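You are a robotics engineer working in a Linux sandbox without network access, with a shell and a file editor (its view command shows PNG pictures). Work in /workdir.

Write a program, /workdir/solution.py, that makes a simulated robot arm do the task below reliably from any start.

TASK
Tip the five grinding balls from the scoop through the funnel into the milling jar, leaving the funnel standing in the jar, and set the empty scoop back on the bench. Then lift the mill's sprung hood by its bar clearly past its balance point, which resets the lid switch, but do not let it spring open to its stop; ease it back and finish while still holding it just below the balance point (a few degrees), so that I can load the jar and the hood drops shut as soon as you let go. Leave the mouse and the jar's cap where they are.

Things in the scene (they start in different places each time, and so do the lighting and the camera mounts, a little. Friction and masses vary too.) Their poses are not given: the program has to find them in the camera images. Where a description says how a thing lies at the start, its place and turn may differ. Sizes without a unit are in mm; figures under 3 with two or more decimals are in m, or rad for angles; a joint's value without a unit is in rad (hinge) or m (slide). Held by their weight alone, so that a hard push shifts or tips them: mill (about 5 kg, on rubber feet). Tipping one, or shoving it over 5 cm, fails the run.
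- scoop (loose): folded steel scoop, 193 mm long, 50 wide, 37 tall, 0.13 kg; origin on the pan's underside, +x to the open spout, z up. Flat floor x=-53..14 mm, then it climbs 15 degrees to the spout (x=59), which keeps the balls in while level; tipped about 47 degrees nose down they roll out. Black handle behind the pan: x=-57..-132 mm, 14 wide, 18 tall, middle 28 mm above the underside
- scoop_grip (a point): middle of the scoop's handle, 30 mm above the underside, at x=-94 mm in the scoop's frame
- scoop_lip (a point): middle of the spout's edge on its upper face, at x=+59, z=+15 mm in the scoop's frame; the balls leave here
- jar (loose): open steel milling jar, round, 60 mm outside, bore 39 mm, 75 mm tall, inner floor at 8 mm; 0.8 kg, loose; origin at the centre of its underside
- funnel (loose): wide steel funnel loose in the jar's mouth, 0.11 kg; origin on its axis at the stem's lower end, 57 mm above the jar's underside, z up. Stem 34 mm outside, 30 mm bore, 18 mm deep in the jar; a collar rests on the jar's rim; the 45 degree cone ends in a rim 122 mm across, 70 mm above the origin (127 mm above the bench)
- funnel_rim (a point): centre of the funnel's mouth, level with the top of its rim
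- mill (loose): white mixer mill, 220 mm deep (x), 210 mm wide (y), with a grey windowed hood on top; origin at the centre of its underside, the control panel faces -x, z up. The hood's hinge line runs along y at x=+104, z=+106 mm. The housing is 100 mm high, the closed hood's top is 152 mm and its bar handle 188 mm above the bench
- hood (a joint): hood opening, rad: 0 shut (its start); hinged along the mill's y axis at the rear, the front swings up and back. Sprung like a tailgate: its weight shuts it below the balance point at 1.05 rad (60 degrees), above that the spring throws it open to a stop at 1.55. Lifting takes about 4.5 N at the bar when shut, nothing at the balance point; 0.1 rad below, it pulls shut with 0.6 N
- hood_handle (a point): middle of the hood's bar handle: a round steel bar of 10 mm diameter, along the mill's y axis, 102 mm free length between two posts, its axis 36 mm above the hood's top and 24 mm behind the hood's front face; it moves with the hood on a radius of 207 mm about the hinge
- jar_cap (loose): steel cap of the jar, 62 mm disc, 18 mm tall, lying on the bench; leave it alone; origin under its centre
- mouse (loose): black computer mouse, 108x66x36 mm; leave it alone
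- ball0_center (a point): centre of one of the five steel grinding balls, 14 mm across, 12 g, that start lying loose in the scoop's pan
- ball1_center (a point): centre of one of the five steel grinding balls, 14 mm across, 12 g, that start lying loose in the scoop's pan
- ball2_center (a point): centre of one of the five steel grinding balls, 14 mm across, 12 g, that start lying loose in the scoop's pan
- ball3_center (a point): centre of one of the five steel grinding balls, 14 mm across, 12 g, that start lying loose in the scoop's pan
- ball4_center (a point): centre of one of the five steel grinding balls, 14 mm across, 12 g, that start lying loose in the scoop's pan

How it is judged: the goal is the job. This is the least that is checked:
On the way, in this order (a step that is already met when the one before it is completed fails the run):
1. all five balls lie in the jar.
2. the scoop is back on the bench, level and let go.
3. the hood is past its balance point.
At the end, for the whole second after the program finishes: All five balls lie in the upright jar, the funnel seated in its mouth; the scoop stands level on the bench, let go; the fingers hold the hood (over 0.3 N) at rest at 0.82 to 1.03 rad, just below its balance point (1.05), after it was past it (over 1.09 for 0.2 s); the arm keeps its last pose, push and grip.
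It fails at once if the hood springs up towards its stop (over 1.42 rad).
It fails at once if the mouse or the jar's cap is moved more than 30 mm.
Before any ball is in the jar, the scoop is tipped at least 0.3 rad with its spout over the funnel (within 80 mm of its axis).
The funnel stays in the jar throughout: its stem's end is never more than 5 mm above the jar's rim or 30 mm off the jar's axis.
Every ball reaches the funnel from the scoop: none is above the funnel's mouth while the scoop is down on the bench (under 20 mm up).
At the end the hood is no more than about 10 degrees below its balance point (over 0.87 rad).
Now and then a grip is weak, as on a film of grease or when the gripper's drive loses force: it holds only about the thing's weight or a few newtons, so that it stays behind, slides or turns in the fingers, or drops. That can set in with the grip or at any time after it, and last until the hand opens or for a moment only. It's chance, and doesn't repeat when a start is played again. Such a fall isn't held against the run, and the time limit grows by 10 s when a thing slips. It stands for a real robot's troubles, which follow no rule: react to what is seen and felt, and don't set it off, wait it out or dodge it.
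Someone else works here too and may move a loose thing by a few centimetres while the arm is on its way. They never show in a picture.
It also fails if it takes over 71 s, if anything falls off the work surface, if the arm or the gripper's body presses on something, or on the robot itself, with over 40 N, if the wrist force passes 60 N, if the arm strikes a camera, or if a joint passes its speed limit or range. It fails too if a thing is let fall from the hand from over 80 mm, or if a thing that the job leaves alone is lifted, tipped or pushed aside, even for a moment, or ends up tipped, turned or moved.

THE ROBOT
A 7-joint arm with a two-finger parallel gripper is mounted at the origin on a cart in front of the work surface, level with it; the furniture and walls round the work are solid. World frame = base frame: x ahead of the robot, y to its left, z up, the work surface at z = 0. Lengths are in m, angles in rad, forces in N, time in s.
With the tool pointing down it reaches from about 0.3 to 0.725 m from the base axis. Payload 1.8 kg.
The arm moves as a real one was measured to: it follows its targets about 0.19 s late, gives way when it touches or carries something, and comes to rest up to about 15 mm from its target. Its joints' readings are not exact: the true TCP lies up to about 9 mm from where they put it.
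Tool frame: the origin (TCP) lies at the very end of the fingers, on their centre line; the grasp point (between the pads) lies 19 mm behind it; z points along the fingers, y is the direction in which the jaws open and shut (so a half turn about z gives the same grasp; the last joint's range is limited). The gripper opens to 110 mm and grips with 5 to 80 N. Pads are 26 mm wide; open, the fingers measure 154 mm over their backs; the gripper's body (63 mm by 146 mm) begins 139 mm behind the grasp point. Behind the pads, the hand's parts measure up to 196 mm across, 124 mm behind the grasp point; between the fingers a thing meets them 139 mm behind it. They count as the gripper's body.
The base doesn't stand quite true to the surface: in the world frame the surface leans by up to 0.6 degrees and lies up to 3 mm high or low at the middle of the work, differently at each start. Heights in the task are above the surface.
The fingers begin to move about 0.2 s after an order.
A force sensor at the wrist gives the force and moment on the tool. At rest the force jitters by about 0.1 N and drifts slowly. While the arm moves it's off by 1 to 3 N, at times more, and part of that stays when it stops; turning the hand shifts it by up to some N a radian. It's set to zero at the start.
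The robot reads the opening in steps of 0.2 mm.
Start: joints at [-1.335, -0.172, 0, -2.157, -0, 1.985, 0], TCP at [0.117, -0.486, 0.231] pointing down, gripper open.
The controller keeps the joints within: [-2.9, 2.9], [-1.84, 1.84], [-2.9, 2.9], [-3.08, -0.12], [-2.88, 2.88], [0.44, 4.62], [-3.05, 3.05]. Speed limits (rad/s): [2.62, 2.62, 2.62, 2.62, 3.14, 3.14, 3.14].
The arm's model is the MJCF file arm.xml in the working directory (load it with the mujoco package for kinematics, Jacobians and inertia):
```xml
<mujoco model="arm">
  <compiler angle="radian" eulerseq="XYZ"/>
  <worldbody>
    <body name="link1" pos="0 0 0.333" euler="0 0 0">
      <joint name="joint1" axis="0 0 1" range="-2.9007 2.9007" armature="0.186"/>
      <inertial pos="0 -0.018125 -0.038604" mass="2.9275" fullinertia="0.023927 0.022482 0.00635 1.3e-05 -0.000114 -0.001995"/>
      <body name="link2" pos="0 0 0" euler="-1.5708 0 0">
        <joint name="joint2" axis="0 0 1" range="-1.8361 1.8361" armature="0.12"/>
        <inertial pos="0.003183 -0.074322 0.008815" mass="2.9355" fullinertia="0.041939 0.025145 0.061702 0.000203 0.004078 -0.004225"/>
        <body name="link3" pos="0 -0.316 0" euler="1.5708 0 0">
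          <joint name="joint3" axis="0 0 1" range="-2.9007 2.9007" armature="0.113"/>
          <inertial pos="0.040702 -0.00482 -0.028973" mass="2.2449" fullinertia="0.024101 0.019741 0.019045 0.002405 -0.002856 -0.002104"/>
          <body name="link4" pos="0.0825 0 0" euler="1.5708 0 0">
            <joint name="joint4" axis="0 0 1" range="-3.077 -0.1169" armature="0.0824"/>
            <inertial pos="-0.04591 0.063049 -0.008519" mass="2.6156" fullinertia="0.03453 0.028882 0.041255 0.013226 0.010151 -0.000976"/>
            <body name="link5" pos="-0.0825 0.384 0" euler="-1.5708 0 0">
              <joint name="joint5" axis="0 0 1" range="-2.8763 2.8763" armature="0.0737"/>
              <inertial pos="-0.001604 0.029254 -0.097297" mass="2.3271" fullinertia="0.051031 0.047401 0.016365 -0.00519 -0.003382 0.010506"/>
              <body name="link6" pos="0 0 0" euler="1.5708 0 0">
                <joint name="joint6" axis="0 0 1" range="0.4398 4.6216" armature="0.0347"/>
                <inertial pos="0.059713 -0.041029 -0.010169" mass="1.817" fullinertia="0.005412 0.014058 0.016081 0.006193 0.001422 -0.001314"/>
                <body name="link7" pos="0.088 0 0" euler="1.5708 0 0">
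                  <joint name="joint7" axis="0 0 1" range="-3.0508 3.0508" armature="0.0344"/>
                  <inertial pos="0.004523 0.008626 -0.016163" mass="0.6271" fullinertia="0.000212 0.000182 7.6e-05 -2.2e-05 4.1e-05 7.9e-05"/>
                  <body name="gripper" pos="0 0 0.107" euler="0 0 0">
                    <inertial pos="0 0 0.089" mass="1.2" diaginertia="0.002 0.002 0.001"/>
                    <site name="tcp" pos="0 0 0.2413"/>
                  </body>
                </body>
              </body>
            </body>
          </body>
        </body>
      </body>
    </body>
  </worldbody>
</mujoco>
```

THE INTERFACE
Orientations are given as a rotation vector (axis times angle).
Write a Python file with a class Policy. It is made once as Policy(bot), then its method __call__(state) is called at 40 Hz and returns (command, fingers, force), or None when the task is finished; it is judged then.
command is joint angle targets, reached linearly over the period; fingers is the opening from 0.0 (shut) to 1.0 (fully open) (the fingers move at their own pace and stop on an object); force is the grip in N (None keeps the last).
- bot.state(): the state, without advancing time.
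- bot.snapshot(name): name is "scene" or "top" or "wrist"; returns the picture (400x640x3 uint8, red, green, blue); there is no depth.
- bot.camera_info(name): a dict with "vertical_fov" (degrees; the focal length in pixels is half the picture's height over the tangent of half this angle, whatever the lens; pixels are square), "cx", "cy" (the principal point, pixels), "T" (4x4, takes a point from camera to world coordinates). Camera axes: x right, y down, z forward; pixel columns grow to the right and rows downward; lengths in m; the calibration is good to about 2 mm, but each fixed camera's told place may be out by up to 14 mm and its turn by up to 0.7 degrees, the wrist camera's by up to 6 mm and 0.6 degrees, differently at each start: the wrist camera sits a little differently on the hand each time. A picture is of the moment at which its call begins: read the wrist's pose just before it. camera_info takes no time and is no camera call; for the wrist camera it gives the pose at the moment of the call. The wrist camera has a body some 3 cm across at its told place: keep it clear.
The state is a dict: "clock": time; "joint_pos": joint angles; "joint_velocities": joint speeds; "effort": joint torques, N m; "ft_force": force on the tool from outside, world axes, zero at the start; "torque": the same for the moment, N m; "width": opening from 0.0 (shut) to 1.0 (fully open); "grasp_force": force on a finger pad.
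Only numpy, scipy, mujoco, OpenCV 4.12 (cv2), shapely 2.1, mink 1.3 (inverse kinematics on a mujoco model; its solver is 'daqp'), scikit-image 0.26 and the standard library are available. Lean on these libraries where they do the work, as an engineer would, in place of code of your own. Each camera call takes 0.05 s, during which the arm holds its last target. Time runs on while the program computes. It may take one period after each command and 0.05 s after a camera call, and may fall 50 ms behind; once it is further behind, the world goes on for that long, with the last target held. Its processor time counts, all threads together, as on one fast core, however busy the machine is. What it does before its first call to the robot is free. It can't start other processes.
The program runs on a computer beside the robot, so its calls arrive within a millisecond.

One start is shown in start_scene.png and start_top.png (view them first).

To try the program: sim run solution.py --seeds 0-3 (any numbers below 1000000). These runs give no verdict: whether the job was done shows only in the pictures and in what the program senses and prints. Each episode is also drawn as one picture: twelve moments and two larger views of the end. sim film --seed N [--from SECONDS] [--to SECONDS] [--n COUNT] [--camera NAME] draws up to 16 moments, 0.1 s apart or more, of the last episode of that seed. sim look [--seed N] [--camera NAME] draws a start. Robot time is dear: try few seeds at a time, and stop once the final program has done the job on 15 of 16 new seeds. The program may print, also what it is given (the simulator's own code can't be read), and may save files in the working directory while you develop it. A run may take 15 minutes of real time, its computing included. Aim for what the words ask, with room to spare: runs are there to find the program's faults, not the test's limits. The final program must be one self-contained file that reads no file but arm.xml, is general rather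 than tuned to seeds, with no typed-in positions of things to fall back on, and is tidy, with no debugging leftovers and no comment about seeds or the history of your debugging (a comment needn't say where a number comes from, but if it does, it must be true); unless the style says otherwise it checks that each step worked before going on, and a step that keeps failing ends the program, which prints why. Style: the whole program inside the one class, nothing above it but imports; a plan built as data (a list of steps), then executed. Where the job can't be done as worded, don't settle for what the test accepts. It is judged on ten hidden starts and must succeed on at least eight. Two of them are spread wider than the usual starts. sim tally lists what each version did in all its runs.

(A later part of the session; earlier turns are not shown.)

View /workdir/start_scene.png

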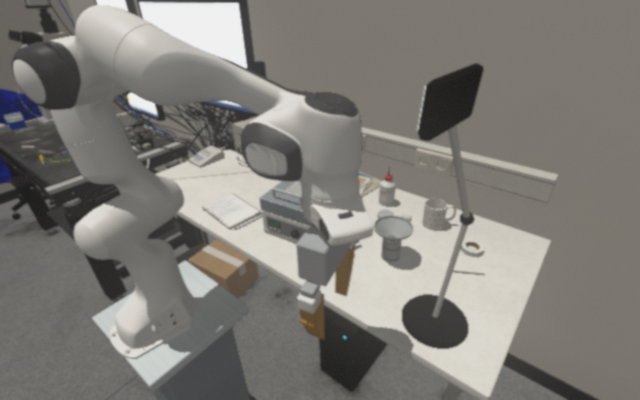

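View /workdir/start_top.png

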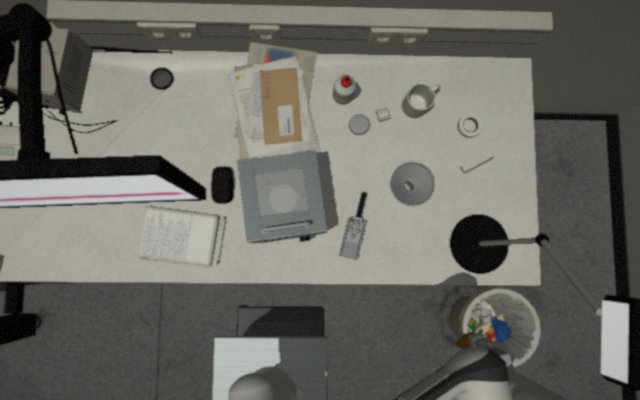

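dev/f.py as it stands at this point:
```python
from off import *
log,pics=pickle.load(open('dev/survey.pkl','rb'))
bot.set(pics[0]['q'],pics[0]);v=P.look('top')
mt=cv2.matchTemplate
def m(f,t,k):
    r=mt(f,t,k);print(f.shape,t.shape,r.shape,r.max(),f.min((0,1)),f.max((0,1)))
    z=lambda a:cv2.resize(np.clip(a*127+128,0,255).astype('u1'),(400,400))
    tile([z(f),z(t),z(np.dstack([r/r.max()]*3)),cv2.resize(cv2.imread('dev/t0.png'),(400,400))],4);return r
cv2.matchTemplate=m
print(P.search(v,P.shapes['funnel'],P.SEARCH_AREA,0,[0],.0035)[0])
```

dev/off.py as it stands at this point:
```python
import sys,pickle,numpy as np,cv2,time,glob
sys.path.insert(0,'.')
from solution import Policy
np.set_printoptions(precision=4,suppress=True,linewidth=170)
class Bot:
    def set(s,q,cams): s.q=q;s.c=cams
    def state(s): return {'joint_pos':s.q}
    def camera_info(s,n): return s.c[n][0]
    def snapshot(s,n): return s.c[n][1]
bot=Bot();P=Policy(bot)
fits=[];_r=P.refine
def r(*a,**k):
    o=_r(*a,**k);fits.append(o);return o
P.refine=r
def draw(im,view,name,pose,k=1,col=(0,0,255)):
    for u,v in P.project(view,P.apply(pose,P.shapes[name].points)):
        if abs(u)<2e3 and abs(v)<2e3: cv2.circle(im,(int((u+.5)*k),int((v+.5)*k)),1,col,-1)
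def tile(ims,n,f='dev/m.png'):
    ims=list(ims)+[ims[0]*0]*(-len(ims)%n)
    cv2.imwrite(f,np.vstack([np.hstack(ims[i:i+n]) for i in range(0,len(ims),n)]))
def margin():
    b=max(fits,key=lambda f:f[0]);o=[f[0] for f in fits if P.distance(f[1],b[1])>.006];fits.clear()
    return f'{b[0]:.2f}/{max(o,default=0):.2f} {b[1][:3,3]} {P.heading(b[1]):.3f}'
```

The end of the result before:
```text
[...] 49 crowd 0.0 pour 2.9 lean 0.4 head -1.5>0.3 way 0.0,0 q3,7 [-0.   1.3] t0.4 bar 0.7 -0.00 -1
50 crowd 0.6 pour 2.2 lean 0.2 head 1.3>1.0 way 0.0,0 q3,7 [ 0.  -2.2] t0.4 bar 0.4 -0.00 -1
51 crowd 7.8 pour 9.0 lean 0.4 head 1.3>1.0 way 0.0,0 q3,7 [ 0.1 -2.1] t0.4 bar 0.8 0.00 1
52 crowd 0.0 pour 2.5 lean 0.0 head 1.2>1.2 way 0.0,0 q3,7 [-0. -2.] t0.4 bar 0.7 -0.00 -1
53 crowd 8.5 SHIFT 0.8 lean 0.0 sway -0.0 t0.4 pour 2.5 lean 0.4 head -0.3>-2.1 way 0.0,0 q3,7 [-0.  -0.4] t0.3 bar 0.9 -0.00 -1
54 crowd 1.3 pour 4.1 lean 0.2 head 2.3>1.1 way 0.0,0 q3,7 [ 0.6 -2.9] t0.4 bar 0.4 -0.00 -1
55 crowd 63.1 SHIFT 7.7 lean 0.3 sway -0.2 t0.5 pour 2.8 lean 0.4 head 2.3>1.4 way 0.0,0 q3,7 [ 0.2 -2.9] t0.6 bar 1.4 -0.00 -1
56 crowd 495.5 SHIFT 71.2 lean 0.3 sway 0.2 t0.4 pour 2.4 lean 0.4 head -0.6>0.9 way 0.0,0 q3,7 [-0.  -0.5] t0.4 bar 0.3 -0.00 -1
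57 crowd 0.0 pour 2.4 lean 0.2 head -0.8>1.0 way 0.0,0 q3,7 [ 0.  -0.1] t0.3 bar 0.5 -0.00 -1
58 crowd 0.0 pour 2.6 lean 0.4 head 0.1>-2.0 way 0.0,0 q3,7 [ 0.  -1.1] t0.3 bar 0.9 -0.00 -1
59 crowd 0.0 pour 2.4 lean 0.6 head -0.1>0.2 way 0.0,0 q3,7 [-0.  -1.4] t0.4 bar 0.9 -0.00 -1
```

```bash
cd /workdir; cat > dev/wrap.txt <<'E'

import pickle, time
_P=Policy
class _Bot:
    def __init__(s,b): s.b=b; s.pics=[]
    def state(s): return s.b.state()
    def camera_info(s,n): return s.b.camera_info(n)
    def snapshot(s,n):
        st=s.b.state();ci=s.b.camera_info(n);im=s.b.snapshot(n)
        s.pics.append(dict(name=n,st=st,ci=ci,im=im,fits=[]));return im
class Policy(_P):
    def __init__(s,bot):
        s.log=[];s.step='';super().__init__(_Bot(bot))
    def execute(s,plan,**k):
        def w(n,f):
            def g():
                s.step=n
                yield from f()
            return g
        yield from super().execute([(p[0],w(p[0],p[1]),*p[2:]) for p in plan],**k)
        print('END',s.step,round(s.state['clock'],1))
        #EXTRA
    def refine(s,view,shape,*a,**k):
        o=super().refine(view,shape,*a,**k)
        s.bot.pics[-1]['step']=s.step
        s.bot.pics[-1]['fits'].append(([n for n in s.shapes if s.shapes[n] is shape][0],*o));return o
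    def __call__(s,st):
        try: o=super().__call__(st)
        except Exception:
            import traceback;print(traceback.format_exc());o=None
        s.log.append((st,s.reference,s.bias,s.step,s.opening))
        if o is None or (st['clock']>69 and len(s.log)%40==0): pickle.dump((s.log,s.bot.pics,s.camera_shift),open('dev/run_SEED.pkl','wb'))
        return o
E
cat > dev/run.sh <<'E'
cd /workdir
for s in "$@"; do (cat solution.py; sed "s/SEED/$s/; s/#EXTRA/$EXTRA/" dev/wrap.txt) > dev/w.py; sim run dev/w.py --seeds $s | grep -v '^1 run'; done
E
cat > dev/show.py <<'E'
from off import *
from types import SimpleNamespace
log,pics,shift=pickle.load(open(f'dev/run_{sys.argv[1]}.pkl','rb'));P.camera_shift=shift
ims=[]
for i,p in enumerate(pics):
    if i==0: continue
    bot.set(p['st']['joint_pos'],{p['name']:(p['ci'],p['im'])});v=P.look(p['name']);im=np.clip(p['im'][...,::-1]*1.3,0,255).astype('u1').copy()
    o=''
    for n in dict.fromkeys(f[0] for f in p['fits']):
        _,sc,T=max((f for f in p['fits'] if f[0]==n),key=lambda f:f[1]);draw(im,v,n,T)
        o+=f" {n} {sc:.2f} {(T[:3,3]*1e3).round(1)} h{P.heading(T):.2f} p{P.pitch(T):.3f}"
        if n=='scoop' and p['st']['width']<.2:o+=f" grip{(P.apply(np.linalg.inv(v.tool)@T,P.GRIP_POINT)*1e3).round(1)} {np.arcsin((np.linalg.inv(v.tool)@T)[2,0]):.3f}"
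        if n in('mill','hood') and p['st']['width']<.2:o+=f" bar{(P.apply(np.linalg.inv(v.tool)@T,P.BAR)*1e3).round(1)}"
    t=f"{i} {p['st']['clock']:.1f} {p.get('step','')}";print(t,' '.join(o.split()));cv2.putText(im,t,(5,390),0,.7,(0,255,0),2);ims.append(cv2.resize(im,(480,300),interpolation=3))
tile(ims,4)
E
cat > dev/tr.py <<'E'
from off import *
log,pics,shift=pickle.load(open(f'dev/run_{sys.argv[1]}.pkl','rb'));a,b,k=float(sys.argv[2]),float(sys.argv[3]),int(sys.argv[4])
for i in range(8,len(log),k):
    st,ref,bias,step,op=log[i]
    if a<=st['clock']<=b:
        T=P.tool(st['joint_pos']);e=(T-P.tool(log[i-8][1]))[:3,3]*1e3
        print(' '.join(f"{st['clock']:.2f} {step[:9]} z{T[2,3]*1e3:.0f} e{e.round(1)} F{st['ft_force'].round(1)} M{(T[:3,:3].T@st['torque']).round(2)} w{st['width']*110:.1f} g{st['grasp_force']:.0f}".split()))
E
bash dev/run.sh 0; python dev/show.py 0; python dev/tr.py 0 6 70 10
```

View /workdir/dev/m.png

```text
seed 0: ran (43.8 s, 2.15 s of it while the program computed)
  peaks (forces smoothed over 0.04 s; joint_speed as a share of its limit): {'wrist_N': 8.08, 'joint_speed': 0.73}
  printed:
    touched True
    hood 0.758069582069224
    hood 1.2135181880090484
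    hood 0.9802529659110575
    END ease hood back 42.5
seed 0 drawn, picture: /workdir/pics/film_4_0.png
1 0.1 survey scoop 0.75 [ 396.7 -311.3 0. ] h2.86 p-0.000 funnel 0.74 [ 608.9 -350.2 0. ] h0.00 p-0.000 mill 0.69 [ 533.6 -114.9 0. ] h-0.20 p-0.000 cap 0.76 [ 718.4 -224.3 0. ] h0.00 p-0.000
2 3.3 look closer funnel 0.71 [ 609.7 -359.3 2.2] h0.00 p-0.000 scoop 0.66 [ 397.9 -325. 4.6] h2.87 p-0.000
3 8.0 grasp scoop scoop 0.69 [ 399.8 -326.3 0.8] h2.90 p-0.000
4 9.3 grasp scoop scoop 0.61 [ 403.4 -324.1 -10.2] h2.89 p-0.000
5 10.7 grasp scoop scoop 0.68 [ 402.3 -322.3 -8.9] h2.90 p-0.000
6 11.6 grasp scoop scoop 0.58 [ 402. -325.4 -9.5] h2.91 p0.002 grip[ 2.4 0.3 -15.9] 0.201
7 12.6 lift scoop scoop 0.58 [ 408.1 -321.3 13.5] h2.90 p0.039 grip[ 2.3 0.1 -15.5] 0.219
8 15.8 carry scoop scoop 0.58 [ 579.8 -425. 154.6] h1.05 p-0.001 grip[ 2.2 0. -14.8] 0.224 funnel 0.35 [ 609.4 -356.8 -4. ] h0.00 p-0.000
9 21.0 pour scoop 0.59 [ 583.8 -406.3 167.4] h1.06 p1.002 grip[ 3.2 0.2 -17.7] 0.224
10 26.2 put scoop down scoop 0.60 [ 403.4 -322.3 13.6] h2.90 p-0.022 grip[ 3.6 0.4 -18.9] 0.195
11 30.7 inspect funnel 0.78 [ 609. -363.3 -10.1] h0.00 p-0.000 scoop 0.70 [ 395.4 -334.2 6.3] h2.89 p-0.000
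12 32.6 grasp bar mill 0.72 [ 530.5 -124.7 4.8] h-0.18 p-0.000
13 34.5 grasp bar mill 0.63 [ 530.4 -123.1 6.5] h-0.18 p-0.000
14 38.2  
15 40.1  
16 42.5  
6.03 grasp sco z333 e[-6.7 -2.3 -0.9] F[-0.2 -0.7 0.7] M[-0.7 0.59 0.01] w38.1 g0
6.28 grasp sco z304 e[-5. -1.8 0.8] F[-1.6 -1.1 0.2] M[-0.96 0.12 0.02] w38.1 g0
6.53 grasp sco z275 e[-3.5 -4.2 6.6] F[-1.4 -2.2 0.3] M[-0.82 -0.43 0.03] w38.1 g0
6.78 grasp sco z242 e[-1.7 -8.8 8.4] F[-0.6 -2.1 -0.5] M[-0.48 -0.71 0.03] w38.1 g0
7.03 grasp sco z215 e[ -0.2 -12. 10.8] F[ 0.5 -2.1 -0. ] M[-0.17 -0.72 0.02] w38.1 g0
7.28 grasp sco z196 e[ 2.1 -11.4 11.4] F[ 0.2 -1.3 -0.5] M[ 0.03 -0.61 0.01] w38.1 g0
7.53 grasp sco z182 e[ 3. -6.2 7.9] F[ 0.4 -0.6 -0.3] M[ 0.09 -0.52 0.01] w38.1 g0
7.78 grasp sco z174 e[2. 0.7 1.2] F[ 0.6 -0.3 -0.6] M[ 0.08 -0.51 0.01] w38.1 g0
8.17 grasp sco z172 e[ 1.3 2.8 -0.6] F[ 0.3 -0.9 -0.1] M[ 0.12 -0.5 0.01] w38.1 g0
8.42 grasp sco z169 e[0.5 1.2 3.1] F[-0.1 -0.8 1.2] M[ 0.1 -0.46 0.02] w38.1 g0
8.67 grasp sco z139 e[-1.5 -3.5 6.5] F[ 0.3 -1.6 -0.3] M[ 0.12 -0.5 0.01] w38.1 g0
8.92 grasp sco z90 e[-3.2 -1.3 -1.4] F[-0.2 -1.1 -0.4] M[ 0.15 -0.54 0.02] w38.1 g0
9.17 grasp sco z67 e[-0.4 5.3 -7.1] F[ 0.5 -0.5 -0.9] M[ 0.08 -0.54 0.01] w38.1 g0
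9.54 grasp sco z67 e[ 2. 5.5 -6.6] F[ 0.4 -1. -0.4] M[ 0.13 -0.52 0.01] w38.1 g0
9.79 grasp sco z68 e[ 1.7 3.3 -0.9] F[ 0.1 -0.8 0.2] M[ 0.1 -0.49 0.01] w38.1 g0
10.04 grasp sco z56 e[-0.1 -3.8 8.9] F[ 0.2 -0.4 0.3] M[ 0.1 -0.5 0.01] w38.1 g0
10.29 grasp sco z26 e[-2.2 -6.4 6. ] F[ 0.2 -1.2 -0.1] M[ 0.08 -0.54 0.02] w38.1 g0
10.54 grasp sco z2 e[-1. -0.4 -1.6] F[ 0.2 -1.9 2.7] M[ 0.58 -0.21 0.02] w38.1 g2
10.91 grasp sco z2 e[-0.3 -0.8 -0.6] F[-1. -1.4 3.5] M[0.35 0.16 0.01] w38.1 g2
11.16 grasp sco z3 e[ 0.6 -0.7 -0.5] F[-0.4 0.2 2.3] M[-0.29 -0.26 0.13] w12.8 g13
11.41 grasp sco z3 e[ 0.9 -0.8 -0.5] F[-0.4 -0.7 2.2] M[-0.01 -0.14 0.01] w11.6 g61
11.71 lift scoo z3 e[ 0.9 -0.8 -0.4] F[-0.4 -0.4 2. ] M[-0.06 -0.16 0.02] w11.6 g61
11.96 lift scoo z4 e[ 1.4 -1.2 -3.7] F[ 0.6 -0.9 -2.5] M[ 0.09 -0.77 0.01] w11.6 g60
12.21 lift scoo z13 e[ 6.6 -2.1 -9.8] F[ 0.4 -1.4 -2. ] M[ 0.14 -0.8 0.01] w11.6 g60
12.46 lift scoo z27 e[ 7.6 1.7 -6.2] F[ 0. -0.6 -1.5] M[ 0.12 -0.73 0.01] w11.6 g60
12.76 carry sco z31 e[ 2.4 3.8 -2.3] F[ 0.2 -0.8 -1.9] M[ 0.15 -0.77 -0. ] w11.6 g60
13.01 carry sco z35 e[-0.6 4. -3.6] F[ 0.6 -1.2 -2.6] M[ 0.12 -0.81 0.01] w11.6 g60
13.26 carry sco z55 e[-1.1 2.2 -3.4] F[ 0.1 -0.8 -2.7] M[ 0.13 -0.82 0.02] w11.6 g60
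13.51 carry sco z91 e[0.5 1.3 0.6] F[ 0.1 -0.3 -2.5] M[ 0.09 -0.83 0.01] w11.6 g60
13.76 carry sco z136 e[-0.1 1.6 2.4] F[ 0.2 -1.2 -2.4] M[ 0.1 -0.82 0.01] w11.6 g60
14.01 carry sco z176 e[-2.8 1.3 6.7] F[-0.2 0.3 0.3] M[-0.07 -0.66 -0.01] w11.6 g60
14.26 carry sco z176 e[-10.8 -2.7 9.5] F[-0.2 -1.8 -2.6] M[ 0.15 -0.79 -0. ] w11.6 g60
14.51 carry sco z168 e[-13.8 -1. 1.4] F[-0.3 -1.4 -1.2] M[ 0.12 -0.87 -0.01] w11.6 g60
14.76 carry sco z163 e[-5.1 5.6 -3.4] F[-0.4 -1.2 -1.9] M[ 0.03 -0.91 0. ] w11.6 g60
15.01 carry sco z162 e[ 2.3 7.5 -4.3] F[-0.6 -1.5 -2.6] M[-0. -0.9 -0. ] w11.6 g60
15.26 carry sco z166 e[ 3.1 1.6 -0.6] F[-0.9 -1.4 -2.3] M[ 0.03 -0.97 -0.01] w11.6 g60
15.51 carry sco z168 e[ 3.2 -1. 1.1] F[-0.6 -1.2 -2. ] M[ 0. -0.95 0.01] w11.6 g60
15.76 carry sco z168 e[ 2.6 -2.1 1. ] F[-0.2 -0.7 -2.1] M[ 0.04 -0.91 -0. ] w11.6 g60
16.06 pour z168 e[ 2.3 -2.5 1.1] F[-0.6 -0.6 -2.2] M[ 0.05 -0.92 -0. ] w11.6 g60
16.31 pour z166 e[ 3.5 -1.1 -0. ] F[-0.9 -1.3 -2. ] M[ 0.04 -0.94 -0.01] w11.6 g60
16.56 pour z166 e[ 5. 2.7 -0.7] F[-0.7 -1.1 -2.4] M[ 0.03 -0.89 -0.01] w11.6 g60
16.81 pour z168 e[2.9 4. 1.5] F[-0.6 -0.6 -2. ] M[ 0.07 -0.77 -0.01] w11.6 g60
17.06 pour z170 e[-0.1 -0.8 2.6] F[-0.4 -1.1 -1.6] M[ 0.05 -0.61 -0.01] w11.6 g60
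17.31 pour z173 e[-2.3 -3.7 1.9] F[-1.3 -1.1 -2. ] M[ 0.05 -0.45 -0.02] w11.6 g60
17.56 pour z178 e[-3.3 -2.2 0. ] F[-1.2 -0.6 -2.9] M[ 0.05 -0.23 -0.02] w11.6 g60
17.81 pour z183 e[ 0.7 1.1 -1.3] F[-0.6 -0.9 -1.9] M[ 0.06 0.05 -0.01] w11.6 g60
18.06 pour z192 e[ 3.8 0.4 -0.9] F[-0.9 -0.7 -1.8] M[ 0.08 0.29 -0.02] w11.6 g60
18.31 pour z201 e[ 4.5 -1.8 0.3] F[-0.6 -1.2 -1. ] M[ 0.07 0.59 -0.02] w11.6 g60
18.56 pour z210 e[ 1. -1.2 1.2] F[-1.5 -0.9 -0.8] M[ 0.08 0.74 -0.03] w11.6 g60
18.81 pour z219 e[-0.5 0. 1.1] F[-0.3 -0. -0.9] M[ 0.06 1.04 -0.02] w11.6 g60
19.06 pour z226 e[-0.7 -0.3 1.3] F[-0.7 -1.1 -0.9] M[ 0.04 1.25 -0.02] w11.6 g60
19.31 pour z230 e[-0.9 -0.5 0.5] F[-1.2 -1. -1.3] M[ 0.06 1.43 -0.02] w11.6 g60
19.56 pour z236 e[-1.5 -0.3 -0.2] F[-0.2 -0.8 -1. ] M[ 0.05 1.59 -0.02] w11.6 g60
19.81 pour z241 e[-2.1 -0.1 1. ] F[-0.6 -0.8 -1.4] M[ 0.06 1.71 -0.02] w11.6 g60
20.06 pour z247 e[-2.2 -0.7 4.3] F[-0.4 -0.6 -1.3] M[ 0.07 1.79 -0.02] w11.6 g60
20.31 pour z251 e[-2.3 -0.9 6.6] F[-0.7 -0.5 -1. ] M[ 0.06 1.81 -0.02] w11.6 g60
20.56 pour z248 e[-1.3 -0.6 3.9] F[-0.3 -0.6 -1. ] M[ 0.05 1.85 -0.02] w11.6 g60
20.81 pour z244 e[-0.8 -1.6 -0.7] F[-1. -0.9 -0.9] M[ 0.05 1.83 -0.03] w11.6 g60
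21.11 pour z243 e[ 0. -1.6 -1.3] F[-0.5 -0.8 -0.7] M[ 0.05 1.83 -0.02] w11.6 g60
21.36 pour z244 e[ 0.5 -0.7 2. ] F[-0.1 0.2 -0.6] M[ 0.03 1.88 -0.03] w11.6 g60
21.61 pour z234 e[1.8 0.8 5.1] F[-0. 0.8 -1.4] M[ 0.05 1.66 -0.02] w11.6 g60
21.86 pour z218 e[-1.6 -5. 9.6] F[-0. -1.4 0.1] M[ 0.01 0.89 -0.02] w11.6 g60
22.11 pour z195 e[-8.1 -3.9 11.4] F[-0.9 -1.5 -0.6] M[ 0.09 0.18 -0.01] w11.6 g60
22.36 pour z172 e[-8.2 -2.6 6.8] F[-1.8 -0.6 -1.5] M[ 0.15 -0.49 -0.01] w11.6 g60
22.61 put scoop z158 e[ 2.7 -1.6 -0.4] F[-1.8 -1.7 -1.2] M[ 0.07 -0.83 -0.01] w11.6 g60
22.86 put scoop z150 e[ 7.2 5. -7.9] F[-0.2 -0.8 -2.2] M[ 0.06 -0.94 0. ] w11.6 g60
23.11 put scoop z154 e[10.6 9.3 -3.6] F[-0.9 -0.6 -1.3] M[ 0.03 -0.89 0. ] w11.6 g60
23.36 put scoop z158 e[8.3 7.7 0.2] F[-0.5 -0.7 -1.6] M[ 0.09 -0.91 0.01] w11.6 g60
23.61 put scoop z161 e[ 4.7 -1.5 2.9] F[-0.3 -1.4 -1.8] M[ 0.14 -0.93 -0. ] w11.6 g60
23.86 put scoop z163 e[ 5.9 -6.9 5.1] F[ 0.3 -1. -1.3] M[ 0.13 -0.85 0.01] w11.6 g60
24.11 put scoop z166 e[ 7.9 -9.8 7.4] F[ 0.5 -0.1 -1.5] M[ 0.1 -0.79 0.02] w11.6 g60
24.36 put scoop z168 e[ 5.6 -12.2 8.4] F[-0.6 -0.5 -0.9] M[ 0.08 -0.73 0. ] w11.6 g60
24.61 put scoop z152 e[ -5. -10.1 15.4] F[ 0.6 -0.1 0.2] M[-0.03 -0.64 0.01] w11.6 g60
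24.86 put scoop z101 e[-11.3 -10.3 13.1] F[ 0.6 -0.5 -1.9] M[ 0.04 -0.76 0.02] w11.6 g60
25.11 put scoop z56 e[-6.8 -5.7 2.7] F[ 0.3 -0.9 -2.6] M[ 0.11 -0.79 0.01] w11.6 g60
25.36 put scoop z30 e[-2.1 -0. -0.4] F[ 0. -1.1 -1.7] M[ 0.14 -0.79 0.01] w11.6 g60
25.61 put scoop z20 e[ 0.4 4.7 -1.8] F[ 0.7 -0.8 -1.9] M[ 0.1 -0.79 0.01] w11.6 g60
25.86 put scoop z20 e[ 1.3 3.9 -1.4] F[ 0.2 -0.6 -1.4] M[ 0.11 -0.75 0.02] w11.6 g60
26.11 put scoop z21 e[ 1.9 0.3 -0.5] F[ 0.5 -1.1 -1.1] M[ 0.13 -0.76 0.02] w11.6 g60
26.41 put scoop z20 e[ 2. -0.5 -1.1] F[ 0.1 -1. -1.7] M[ 0.12 -0.76 0.01] w11.6 g60
26.66 put scoop z19 e[ 1.6 -0.3 -0.4] F[ 0.1 -0.6 -1.3] M[ 0.11 -0.76 0.01] w11.6 g60
26.91 put scoop z16 e[-0.1 -1.9 1.6] F[ 0.1 -0.5 -1.6] M[ 0.1 -0.76 0.01] w11.6 g60
27.16 put scoop z12 e[-0.1 -4.5 4.7] F[ 0.8 -0.7 2. ] M[-0.05 -0.21 0.05] w11.6 g60
27.41 put scoop z12 e[ 0.1 -4.4 3.1] F[ 0.5 -0.9 0.2] M[ 0.07 -0.59 0.01] w35.2 g0
27.66 put scoop z12 e[ 0.1 -4.3 3.1] F[ 0.4 -0.6 0.1] M[ 0.08 -0.58 0.01] w45.0 g0
27.91 put scoop z12 e[-0.1 -4.1 1.6] F[ 0.3 -1. -0.5] M[ 0.09 -0.55 0.02] w45.0 g0
28.16 put scoop z25 e[ 5.3 -0.3 -10.7] F[ 0.9 -0.6 -1.5] M[ 0.04 -0.57 0.02] w45.0 g0
28.41 put scoop z81 e[ 6.9 -0.1 -13.6] F[-0.3 -1.8 -0.5] M[ 0.09 -0.55 0.01] w45.0 g0
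28.66 inspect z157 e[ 3. -3.1 3.2] F[ 0.1 -1.3 2.3] M[ 0.09 -0.44 0.01] w45.0 g0
28.91 inspect z182 e[-0.7 0.1 11.8] F[-0.1 -0.8 1.3] M[ 0.06 -0.51 0.01] w40.6 g0
29.16 inspect z173 e[ 0.8 7.6 -13.2] F[ 1. -2.3 -0.8] M[ 0.12 -0.83 0.02] w38.1 g0
29.41 inspect z200 e[ 11.6 13.9 -27.7] F[ 0.1 -1.3 -1.1] M[-0.41 -0.96 0.04] w38.1 g0
29.66 inspect z266 e[25.6 22.9 8.4] F[1.7 2.5 1.5] M[-0.71 -0.13 0.02] w38.1 g0
29.91 inspect z281 e[16.2 0.9 35.1] F[ 0.7 -1.7 0. ] M[-0.11 -0.29 0. ] w38.1 g0
30.16 inspect z263 e[ -7.1 -21.5 22.7] F[-2.5 -3. -0.4] M[ 0.31 -0.43 -0.01] w38.1 g0
30.41 inspect z255 e[ 5. -2.8 15.2] F[ 0.6 -0.7 0.1] M[ 0.09 -0.05 -0.01] w38.1 g0
30.66 inspect z248 e[9.2 7.5 8.2] F[-0.5 -1.1 0.2] M[ 0.11 -0.11 -0.02] w38.1 g0
31.10 grasp bar z240 e[2.9 7.6 0.3] F[-0.8 -1.4 0.4] M[ 0.12 -0.18 -0.01] w38.1 g0
31.35 grasp bar z240 e[ 3.5 -2.2 -2.9] F[-0.7 -2.7 -0.1] M[ 0.08 -0.34 -0.01] w45.0 g0
31.60 grasp bar z245 e[ 8.6 -6.3 -2.7] F[-0.2 -2.6 0.3] M[-0.03 -0.23 -0. ] w45.0 g0
31.85 grasp bar z252 e[13.7 1. 3.2] F[0. 1.1 0.1] M[-0.03 0.03 -0.01] w45.0 g0
32.10 grasp bar z251 e[11.1 0.6 5.9] F[-0.7 0.5 0.1] M[ 0.11 0.08 -0.01] w45.0 g0
32.35 grasp bar z245 e[ 3.7 -3.3 3.6] F[-1.3 -0.1 -0.5] M[ 0.19 0.04 -0.02] w45.0 g0
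32.60 grasp bar z242 e[-2.4 -4.2 1.3] F[-0.6 -1.6 0.2] M[ 0.09 -0.13 -0.01] w45.0 g0
32.95 grasp bar z242 e[-2.6 -2.4 0.7] F[-0.6 -1.1 0.2] M[ 0.09 -0.1 -0.02] w45.0 g0
33.20 grasp bar z233 e[-2.5 -0.5 3.7] F[-0.2 -0.7 0.7] M[ 0.08 -0.09 -0.02] w45.0 g0
33.45 grasp bar z208 e[-0.3 0.2 1.7] F[-0.6 -0.3 -0. ] M[ 0.04 -0.09 -0.01] w45.0 g0
33.70 grasp bar z181 e[ 0.3 1.5 -2.8] F[-0.2 -0.6 -0.2] M[ 0.03 -0.08 -0.01] w45.0 g0
33.95 grasp bar z172 e[ 0.2 2. -3.8] F[-0.7 -1.2 0.1] M[ 0.07 -0.1 -0.01] w45.0 g0
34.20 grasp bar z172 e[ 1.5 1.6 -3.4] F[-0.4 -0.9 -0. ] M[ 0.05 -0.08 -0.01] w45.0 g0
34.45 grasp bar z174 e[ 1.6 -0.3 -1.8] F[-0.6 -1.2 0.1] M[ 0.07 -0.11 -0.02] w45.0 g0
34.80 grasp bar z177 e[ 2.2 -1.5 0.8] F[-0.5 -0.8 0.2] M[ 0.07 -0.09 -0.01] w45.0 g0
35.05 grasp bar z176 e[-0.4 -0.9 0.4] F[ 0. -0.6 -0.2] M[-0.03 0.06 0.02] w6.9 g25
35.30 grasp bar z176 e[-0.3 -0.8 0.4] F[-0. -0.9 -0.7] M[-0.08 -0.1 0.02] w6.9 g25
35.55 lift hood z176 e[-0.3 -0.8 0.4] F[-0.1 -1. -0.6] M[-0.09 -0.13 0.02] w6.9 g25
35.80 lift hood z177 e[-2. -1.4 -4.2] F[-1.4 -1.6 -2.8] M[ 0.32 -0.35 0. ] w6.9 g25
36.05 lift hood z180 e[ -5.8 -1.6 -13. ] F[-1.5 -1.7 -5.3] M[ 0.4 -0.45 0. ] w6.9 g25
36.30 lift hood z197 e[ -6.8 -1.7 -12. ] F[-0.4 -2.2 -6.3] M[ 0.06 -0.45 0.02] w6.9 g25
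36.55 lift hood z218 e[ -7.8 -1.8 -10.1] F[-0.1 -2.2 -5.9] M[ 0.19 -0.44 0.03] w6.9 g25
36.80 lift hood z237 e[-10.7 -1.5 -10. ] F[-1.4 -1.7 -5.6] M[ 0.45 -0.41 0.03] w6.9 g25
37.05 lift hood z254 e[-12.8 -1.4 -8.7] F[-1.8 -2.2 -4.5] M[ 0.69 -0.36 0.04] w6.9 g25
37.30 lift hood z268 e[-13.8 -1.4 -6.8] F[-2.4 -1.3 -3.8] M[ 0.84 -0.28 0.06] w6.9 g25
37.55 lift hood z279 e[-13.4 -1.7 -4.7] F[-2.5 -1.5 -3. ] M[ 0.89 -0.24 0.07] w6.9 g25
37.80 lift hood z285 e[-11.8 -2.1 -3. ] F[-2.7 -0.5 -1.5] M[ 0.91 -0.17 0.08] w6.9 g25
38.05 lift hood z287 e[-9.7 -2.5 -1.7] F[-2.6 -0.8 -1.5] M[ 0.89 -0.16 0.08] w6.9 g25
38.35 lift hood z287 e[-9.2 -2.6 -1.5] F[-2.4 -0.9 -1.5] M[ 0.89 -0.17 0.08] w6.9 g25
38.60 lift hood z289 e[-10.4 -2.4 -1.7] F[-3.1 -0.8 -2.2] M[ 0.93 -0.18 0.08] w6.9 g25
38.85 lift hood z293 e[-12.7 -2. -1.4] F[-2.7 -0.8 -1.1] M[ 0.95 -0.15 0.09] w6.9 g25
39.10 lift hood z300 e[-13.6 -2. 0.3] F[-2.5 0.1 -0.9] M[ 0.78 -0.08 0.11] w6.9 g25
39.35 lift hood z304 e[-12.3 -2.3 2.4] F[-1.9 -0. 0. ] M[ 0.59 -0.01 0.12] w6.9 g25
39.60 lift hood z306 e[-8.9 -3. 4. ] F[-0.6 -0.2 0.2] M[0.31 0.05 0.12] w6.9 g25
39.85 lift hood z306 e[-4.2 -3.9 4.2] F[ 0.1 -0.3 0.3] M[0.15 0.1 0.13] w6.9 g25
40.10 lift hood z306 e[-1.4 -4.4 4.1] F[-0.2 -0.3 -0.7] M[0.14 0.1 0.14] w6.9 g25
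40.40 lift hood z306 e[-1.4 -4.5 4.1] F[ 0. -0.3 -0.8] M[0.13 0.09 0.13] w6.9 g25
40.65 ease hood z306 e[-1.4 -4.4 4.1] F[-0.1 -0.3 -0.7] M[0.13 0.09 0.14] w6.9 g25
40.90 ease hood z306 e[-0.5 -4.6 4. ] F[ 0.1 -0.3 -0.7] M[0.12 0.09 0.14] w6.9 g25
41.15 ease hood z306 e[ 6.1 -5.8 3.6] F[-0. -0.2 -0.4] M[0.09 0.09 0.14] w6.9 g25
41.40 ease hood z306 e[11.2 -6.6 3.9] F[ 0.5 -1.6 -0.6] M[-0.13 -0.24 0.13] w6.9 g25
41.65 ease hood z306 e[ 9. -6.2 4.6] F[-0.1 -1.7 -2.1] M[-0.2 -0.25 0.13] w6.9 g25
41.90 ease hood z304 e[ 7. -5.8 4.7] F[-0.2 -2. -0.8] M[-0.11 -0.29 0.12] w6.9 g25
42.15 ease hood z303 e[ 4.2 -5.3 4.5] F[-0.5 -1.6 -0.8] M[ 0.01 -0.32 0.11] w6.9 g25
42.40 ease hood z302 e[ 1.8 -4.8 4.1] F[-0.8 -1.8 -0.6] M[ 0.02 -0.33 0.11] w6.9 g25
```

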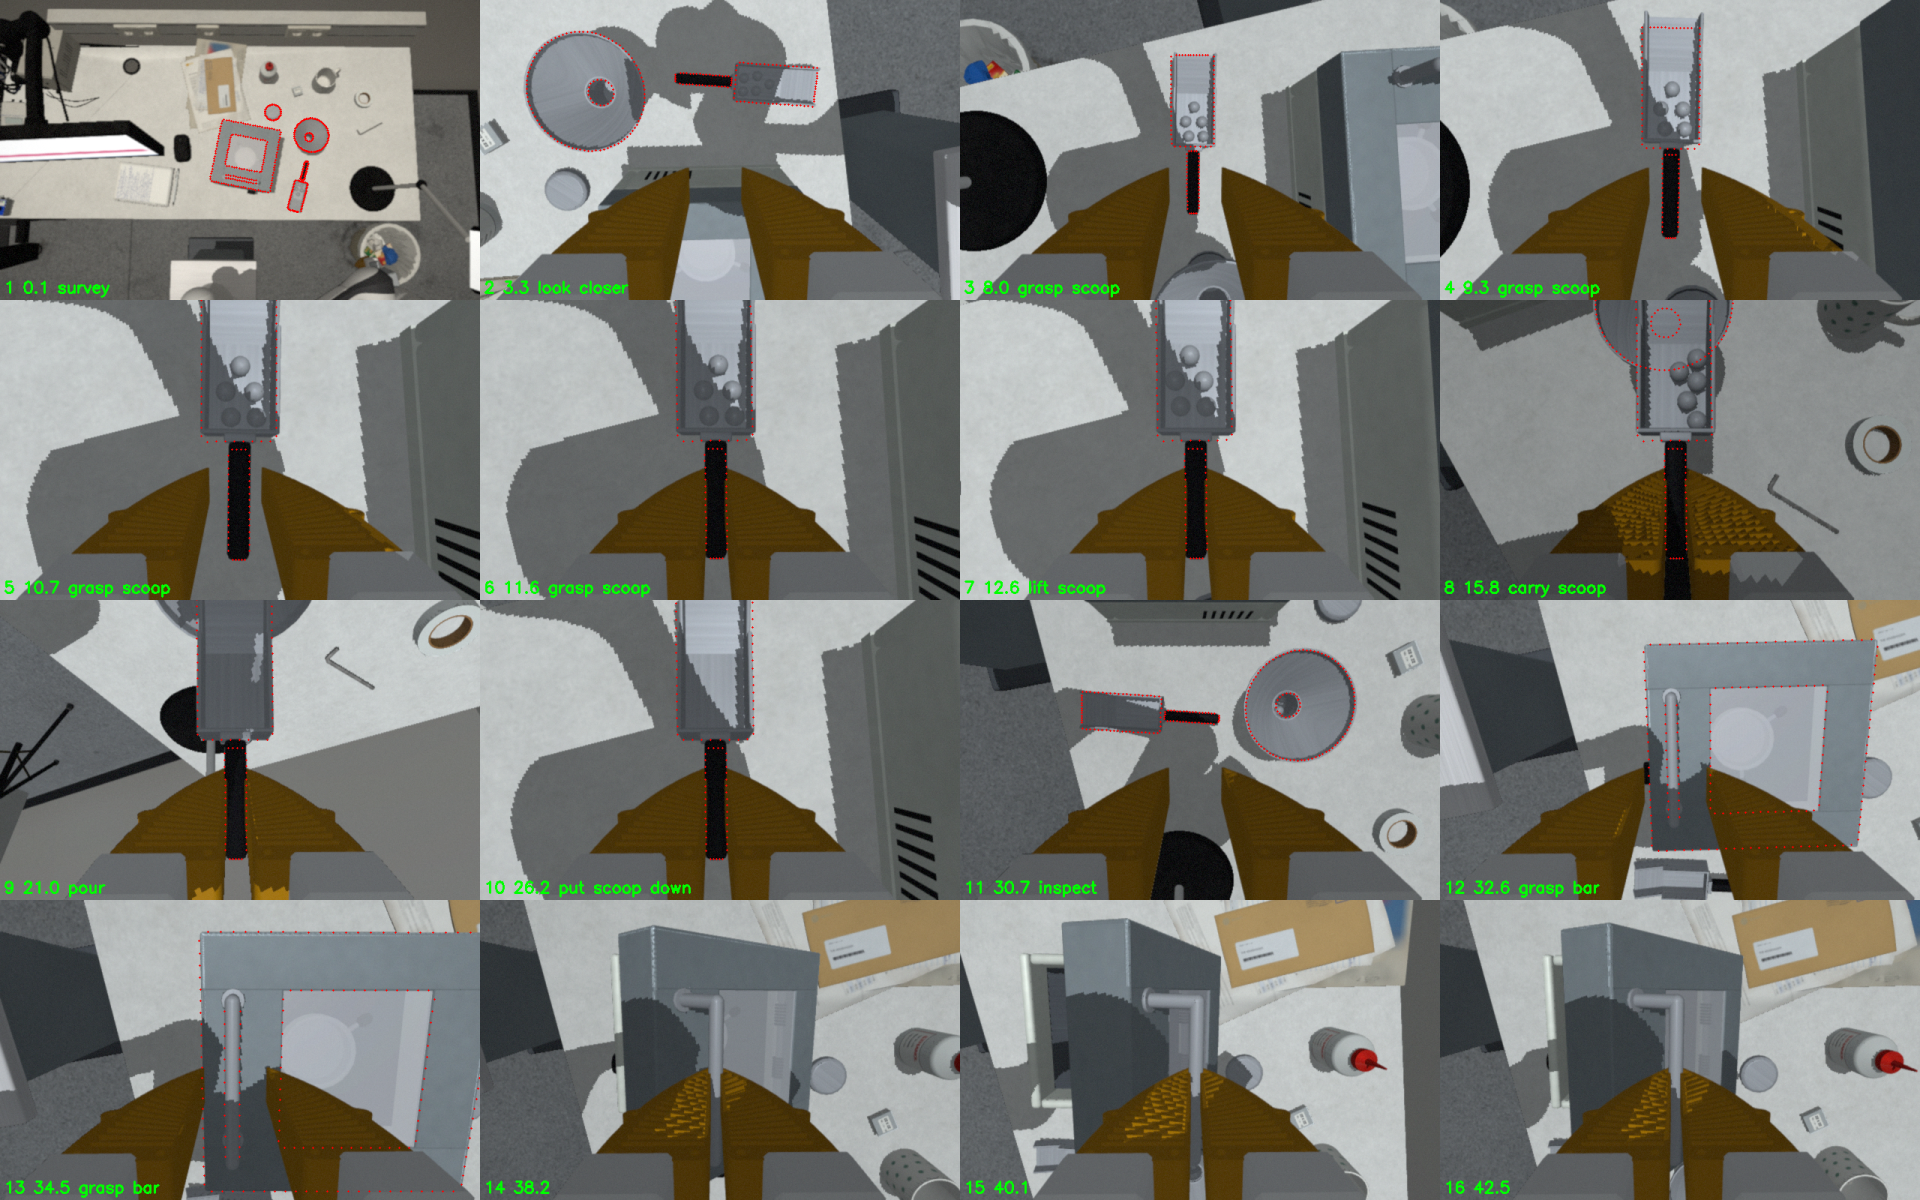

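```bash
cd /workdir; cat > dev/id.py <<'E'
from off import *
import mujoco
from scipy.optimize import nnls
log,pics,shift=pickle.load(open('dev/run_0.pkl','rb'))
m=mujoco.MjModel.from_xml_path('arm.xml');d=mujoco.MjData(m)
L,_=pickle.load(open('dev/survey.pkl','rb'))
t=np.array([l[0]['clock'] for l in L]);q=np.array([l[0]['joint_pos'] for l in L]);v=np.array([l[0]['joint_velocities'] for l in L]);c=np.array([l[1] for l in L]);ef=np.array([l[0]['effort'] for l in L])
a=np.gradient(v,t,axis=0)
Js=[];G=[];Ma=[]
for i in range(len(t)):
    d.qpos[:]=q[i];d.qvel[:]=v[i];mujoco.mj_forward(m,d);J=np.zeros((6,7));mujoco.mj_jacBody(m,d,J[:3],J[3:],8);Js.append(J);G.append(d.qfrc_bias.copy());r=np.zeros(7);mujoco.mj_mulM(m,d,r,a[i]);Ma.append(r)
y=ef-np.array(G)
for dl in(0,.025,.05,.075,.1,.125,.15):
    e=np.array([np.interp(t-dl,t,c[:,j]) for j in range(7)]).T-q
    A=np.vstack([np.c_[np.diag(e[i]),J[:3].T@J[:3]@e[i],J[3:].T@J[3:]@e[i],-np.diag(v[i]),-J[:3].T@J[:3]@v[i],-J[3:].T@J[3:]@v[i]] for i,J in enumerate(Js)])
    x,r=nnls(A,y.ravel());print(dl,r/np.sqrt(y.size),x.round(1))
f=y-np.array(Ma)
for j in range(7):
    k=abs(v[:,j])>.03;print(j,np.linalg.lstsq(np.c_[np.sign(v[k,j]),v[k,j],v[k,j]*0+1],f[k,j])[0])
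def z(i,x0,y0,w,h,k):
    return cv2.resize(np.clip(pics[i]['im'][y0:y0+h,x0:x0+w,::-1]*1.5,0,255).astype('u1'),None,fx=k,fy=k,interpolation=2)
tile([z(4,240,0,150,330,4),z(6,240,20,150,330,4),z(11,370,40,150,330,4)],3)
E
python dev/id.py
```

View /workdir/dev/m.png

```text
0 0.2956019101146365 [ 28.8  16.5  39.1  15.9  30.4  21.    4.  238.4   8.    5.9   4.6   7.8   4.4   5.5   3.8   0.7  39.8   1.7]
0.025 0.23875328496680426 [ 34.   18.8  44.2  18.8  33.   22.8   5.9 273.6   9.7   6.6   5.1   8.1   5.1   5.5   3.7   1.   39.6   1.9]
0.05 0.18291426996050228 [ 38.9  21.5  48.4  21.4  34.7  24.3   8.1 312.3  11.2   6.9   5.7   8.    5.6   5.1   3.5   1.3  38.3   1.9]
0.075 0.14609277830684103 [ 42.9  24.6  51.   23.3  35.6  25.6   9.9 353.   12.5   6.8   6.2   7.3   5.7   4.4   3.1   1.4  35.5   1.8]
0.1 0.15481476220179582 [ 45.4  27.5  52.1  23.8  35.8  26.6  10.6 393.1  13.3   6.2   6.4   6.3   5.5   3.5   2.5   1.2  30.8   1.6]
0.125 0.20375638439902688 [ 46.1  29.5  51.9  23.1  35.5  27.4  10.3 428.7  13.6   5.2   6.3   5.1   5.    2.6   1.9   0.9  24.1   1.3]
0.15 0.2657720190483192 [ 45.5  29.9  51.   21.3  34.8  27.8   9.3 454.9  13.7   3.9   5.8   3.7   4.2   1.6   1.1   0.6  15.3   1. ]
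0 [ 0.6171  0.4903 -0.1483]
1 [ 0.6647  0.3443 -0.5818]
2 [ 0.9094  0.1615 -0.3139]
3 [0.7882 0.2419 0.5928]
4 [0.8824 0.0999 0.0232]
5 [ 0.6396 -0.0457  0.1927]
6 [ 0.3949  0.0431 -0.0044]
```

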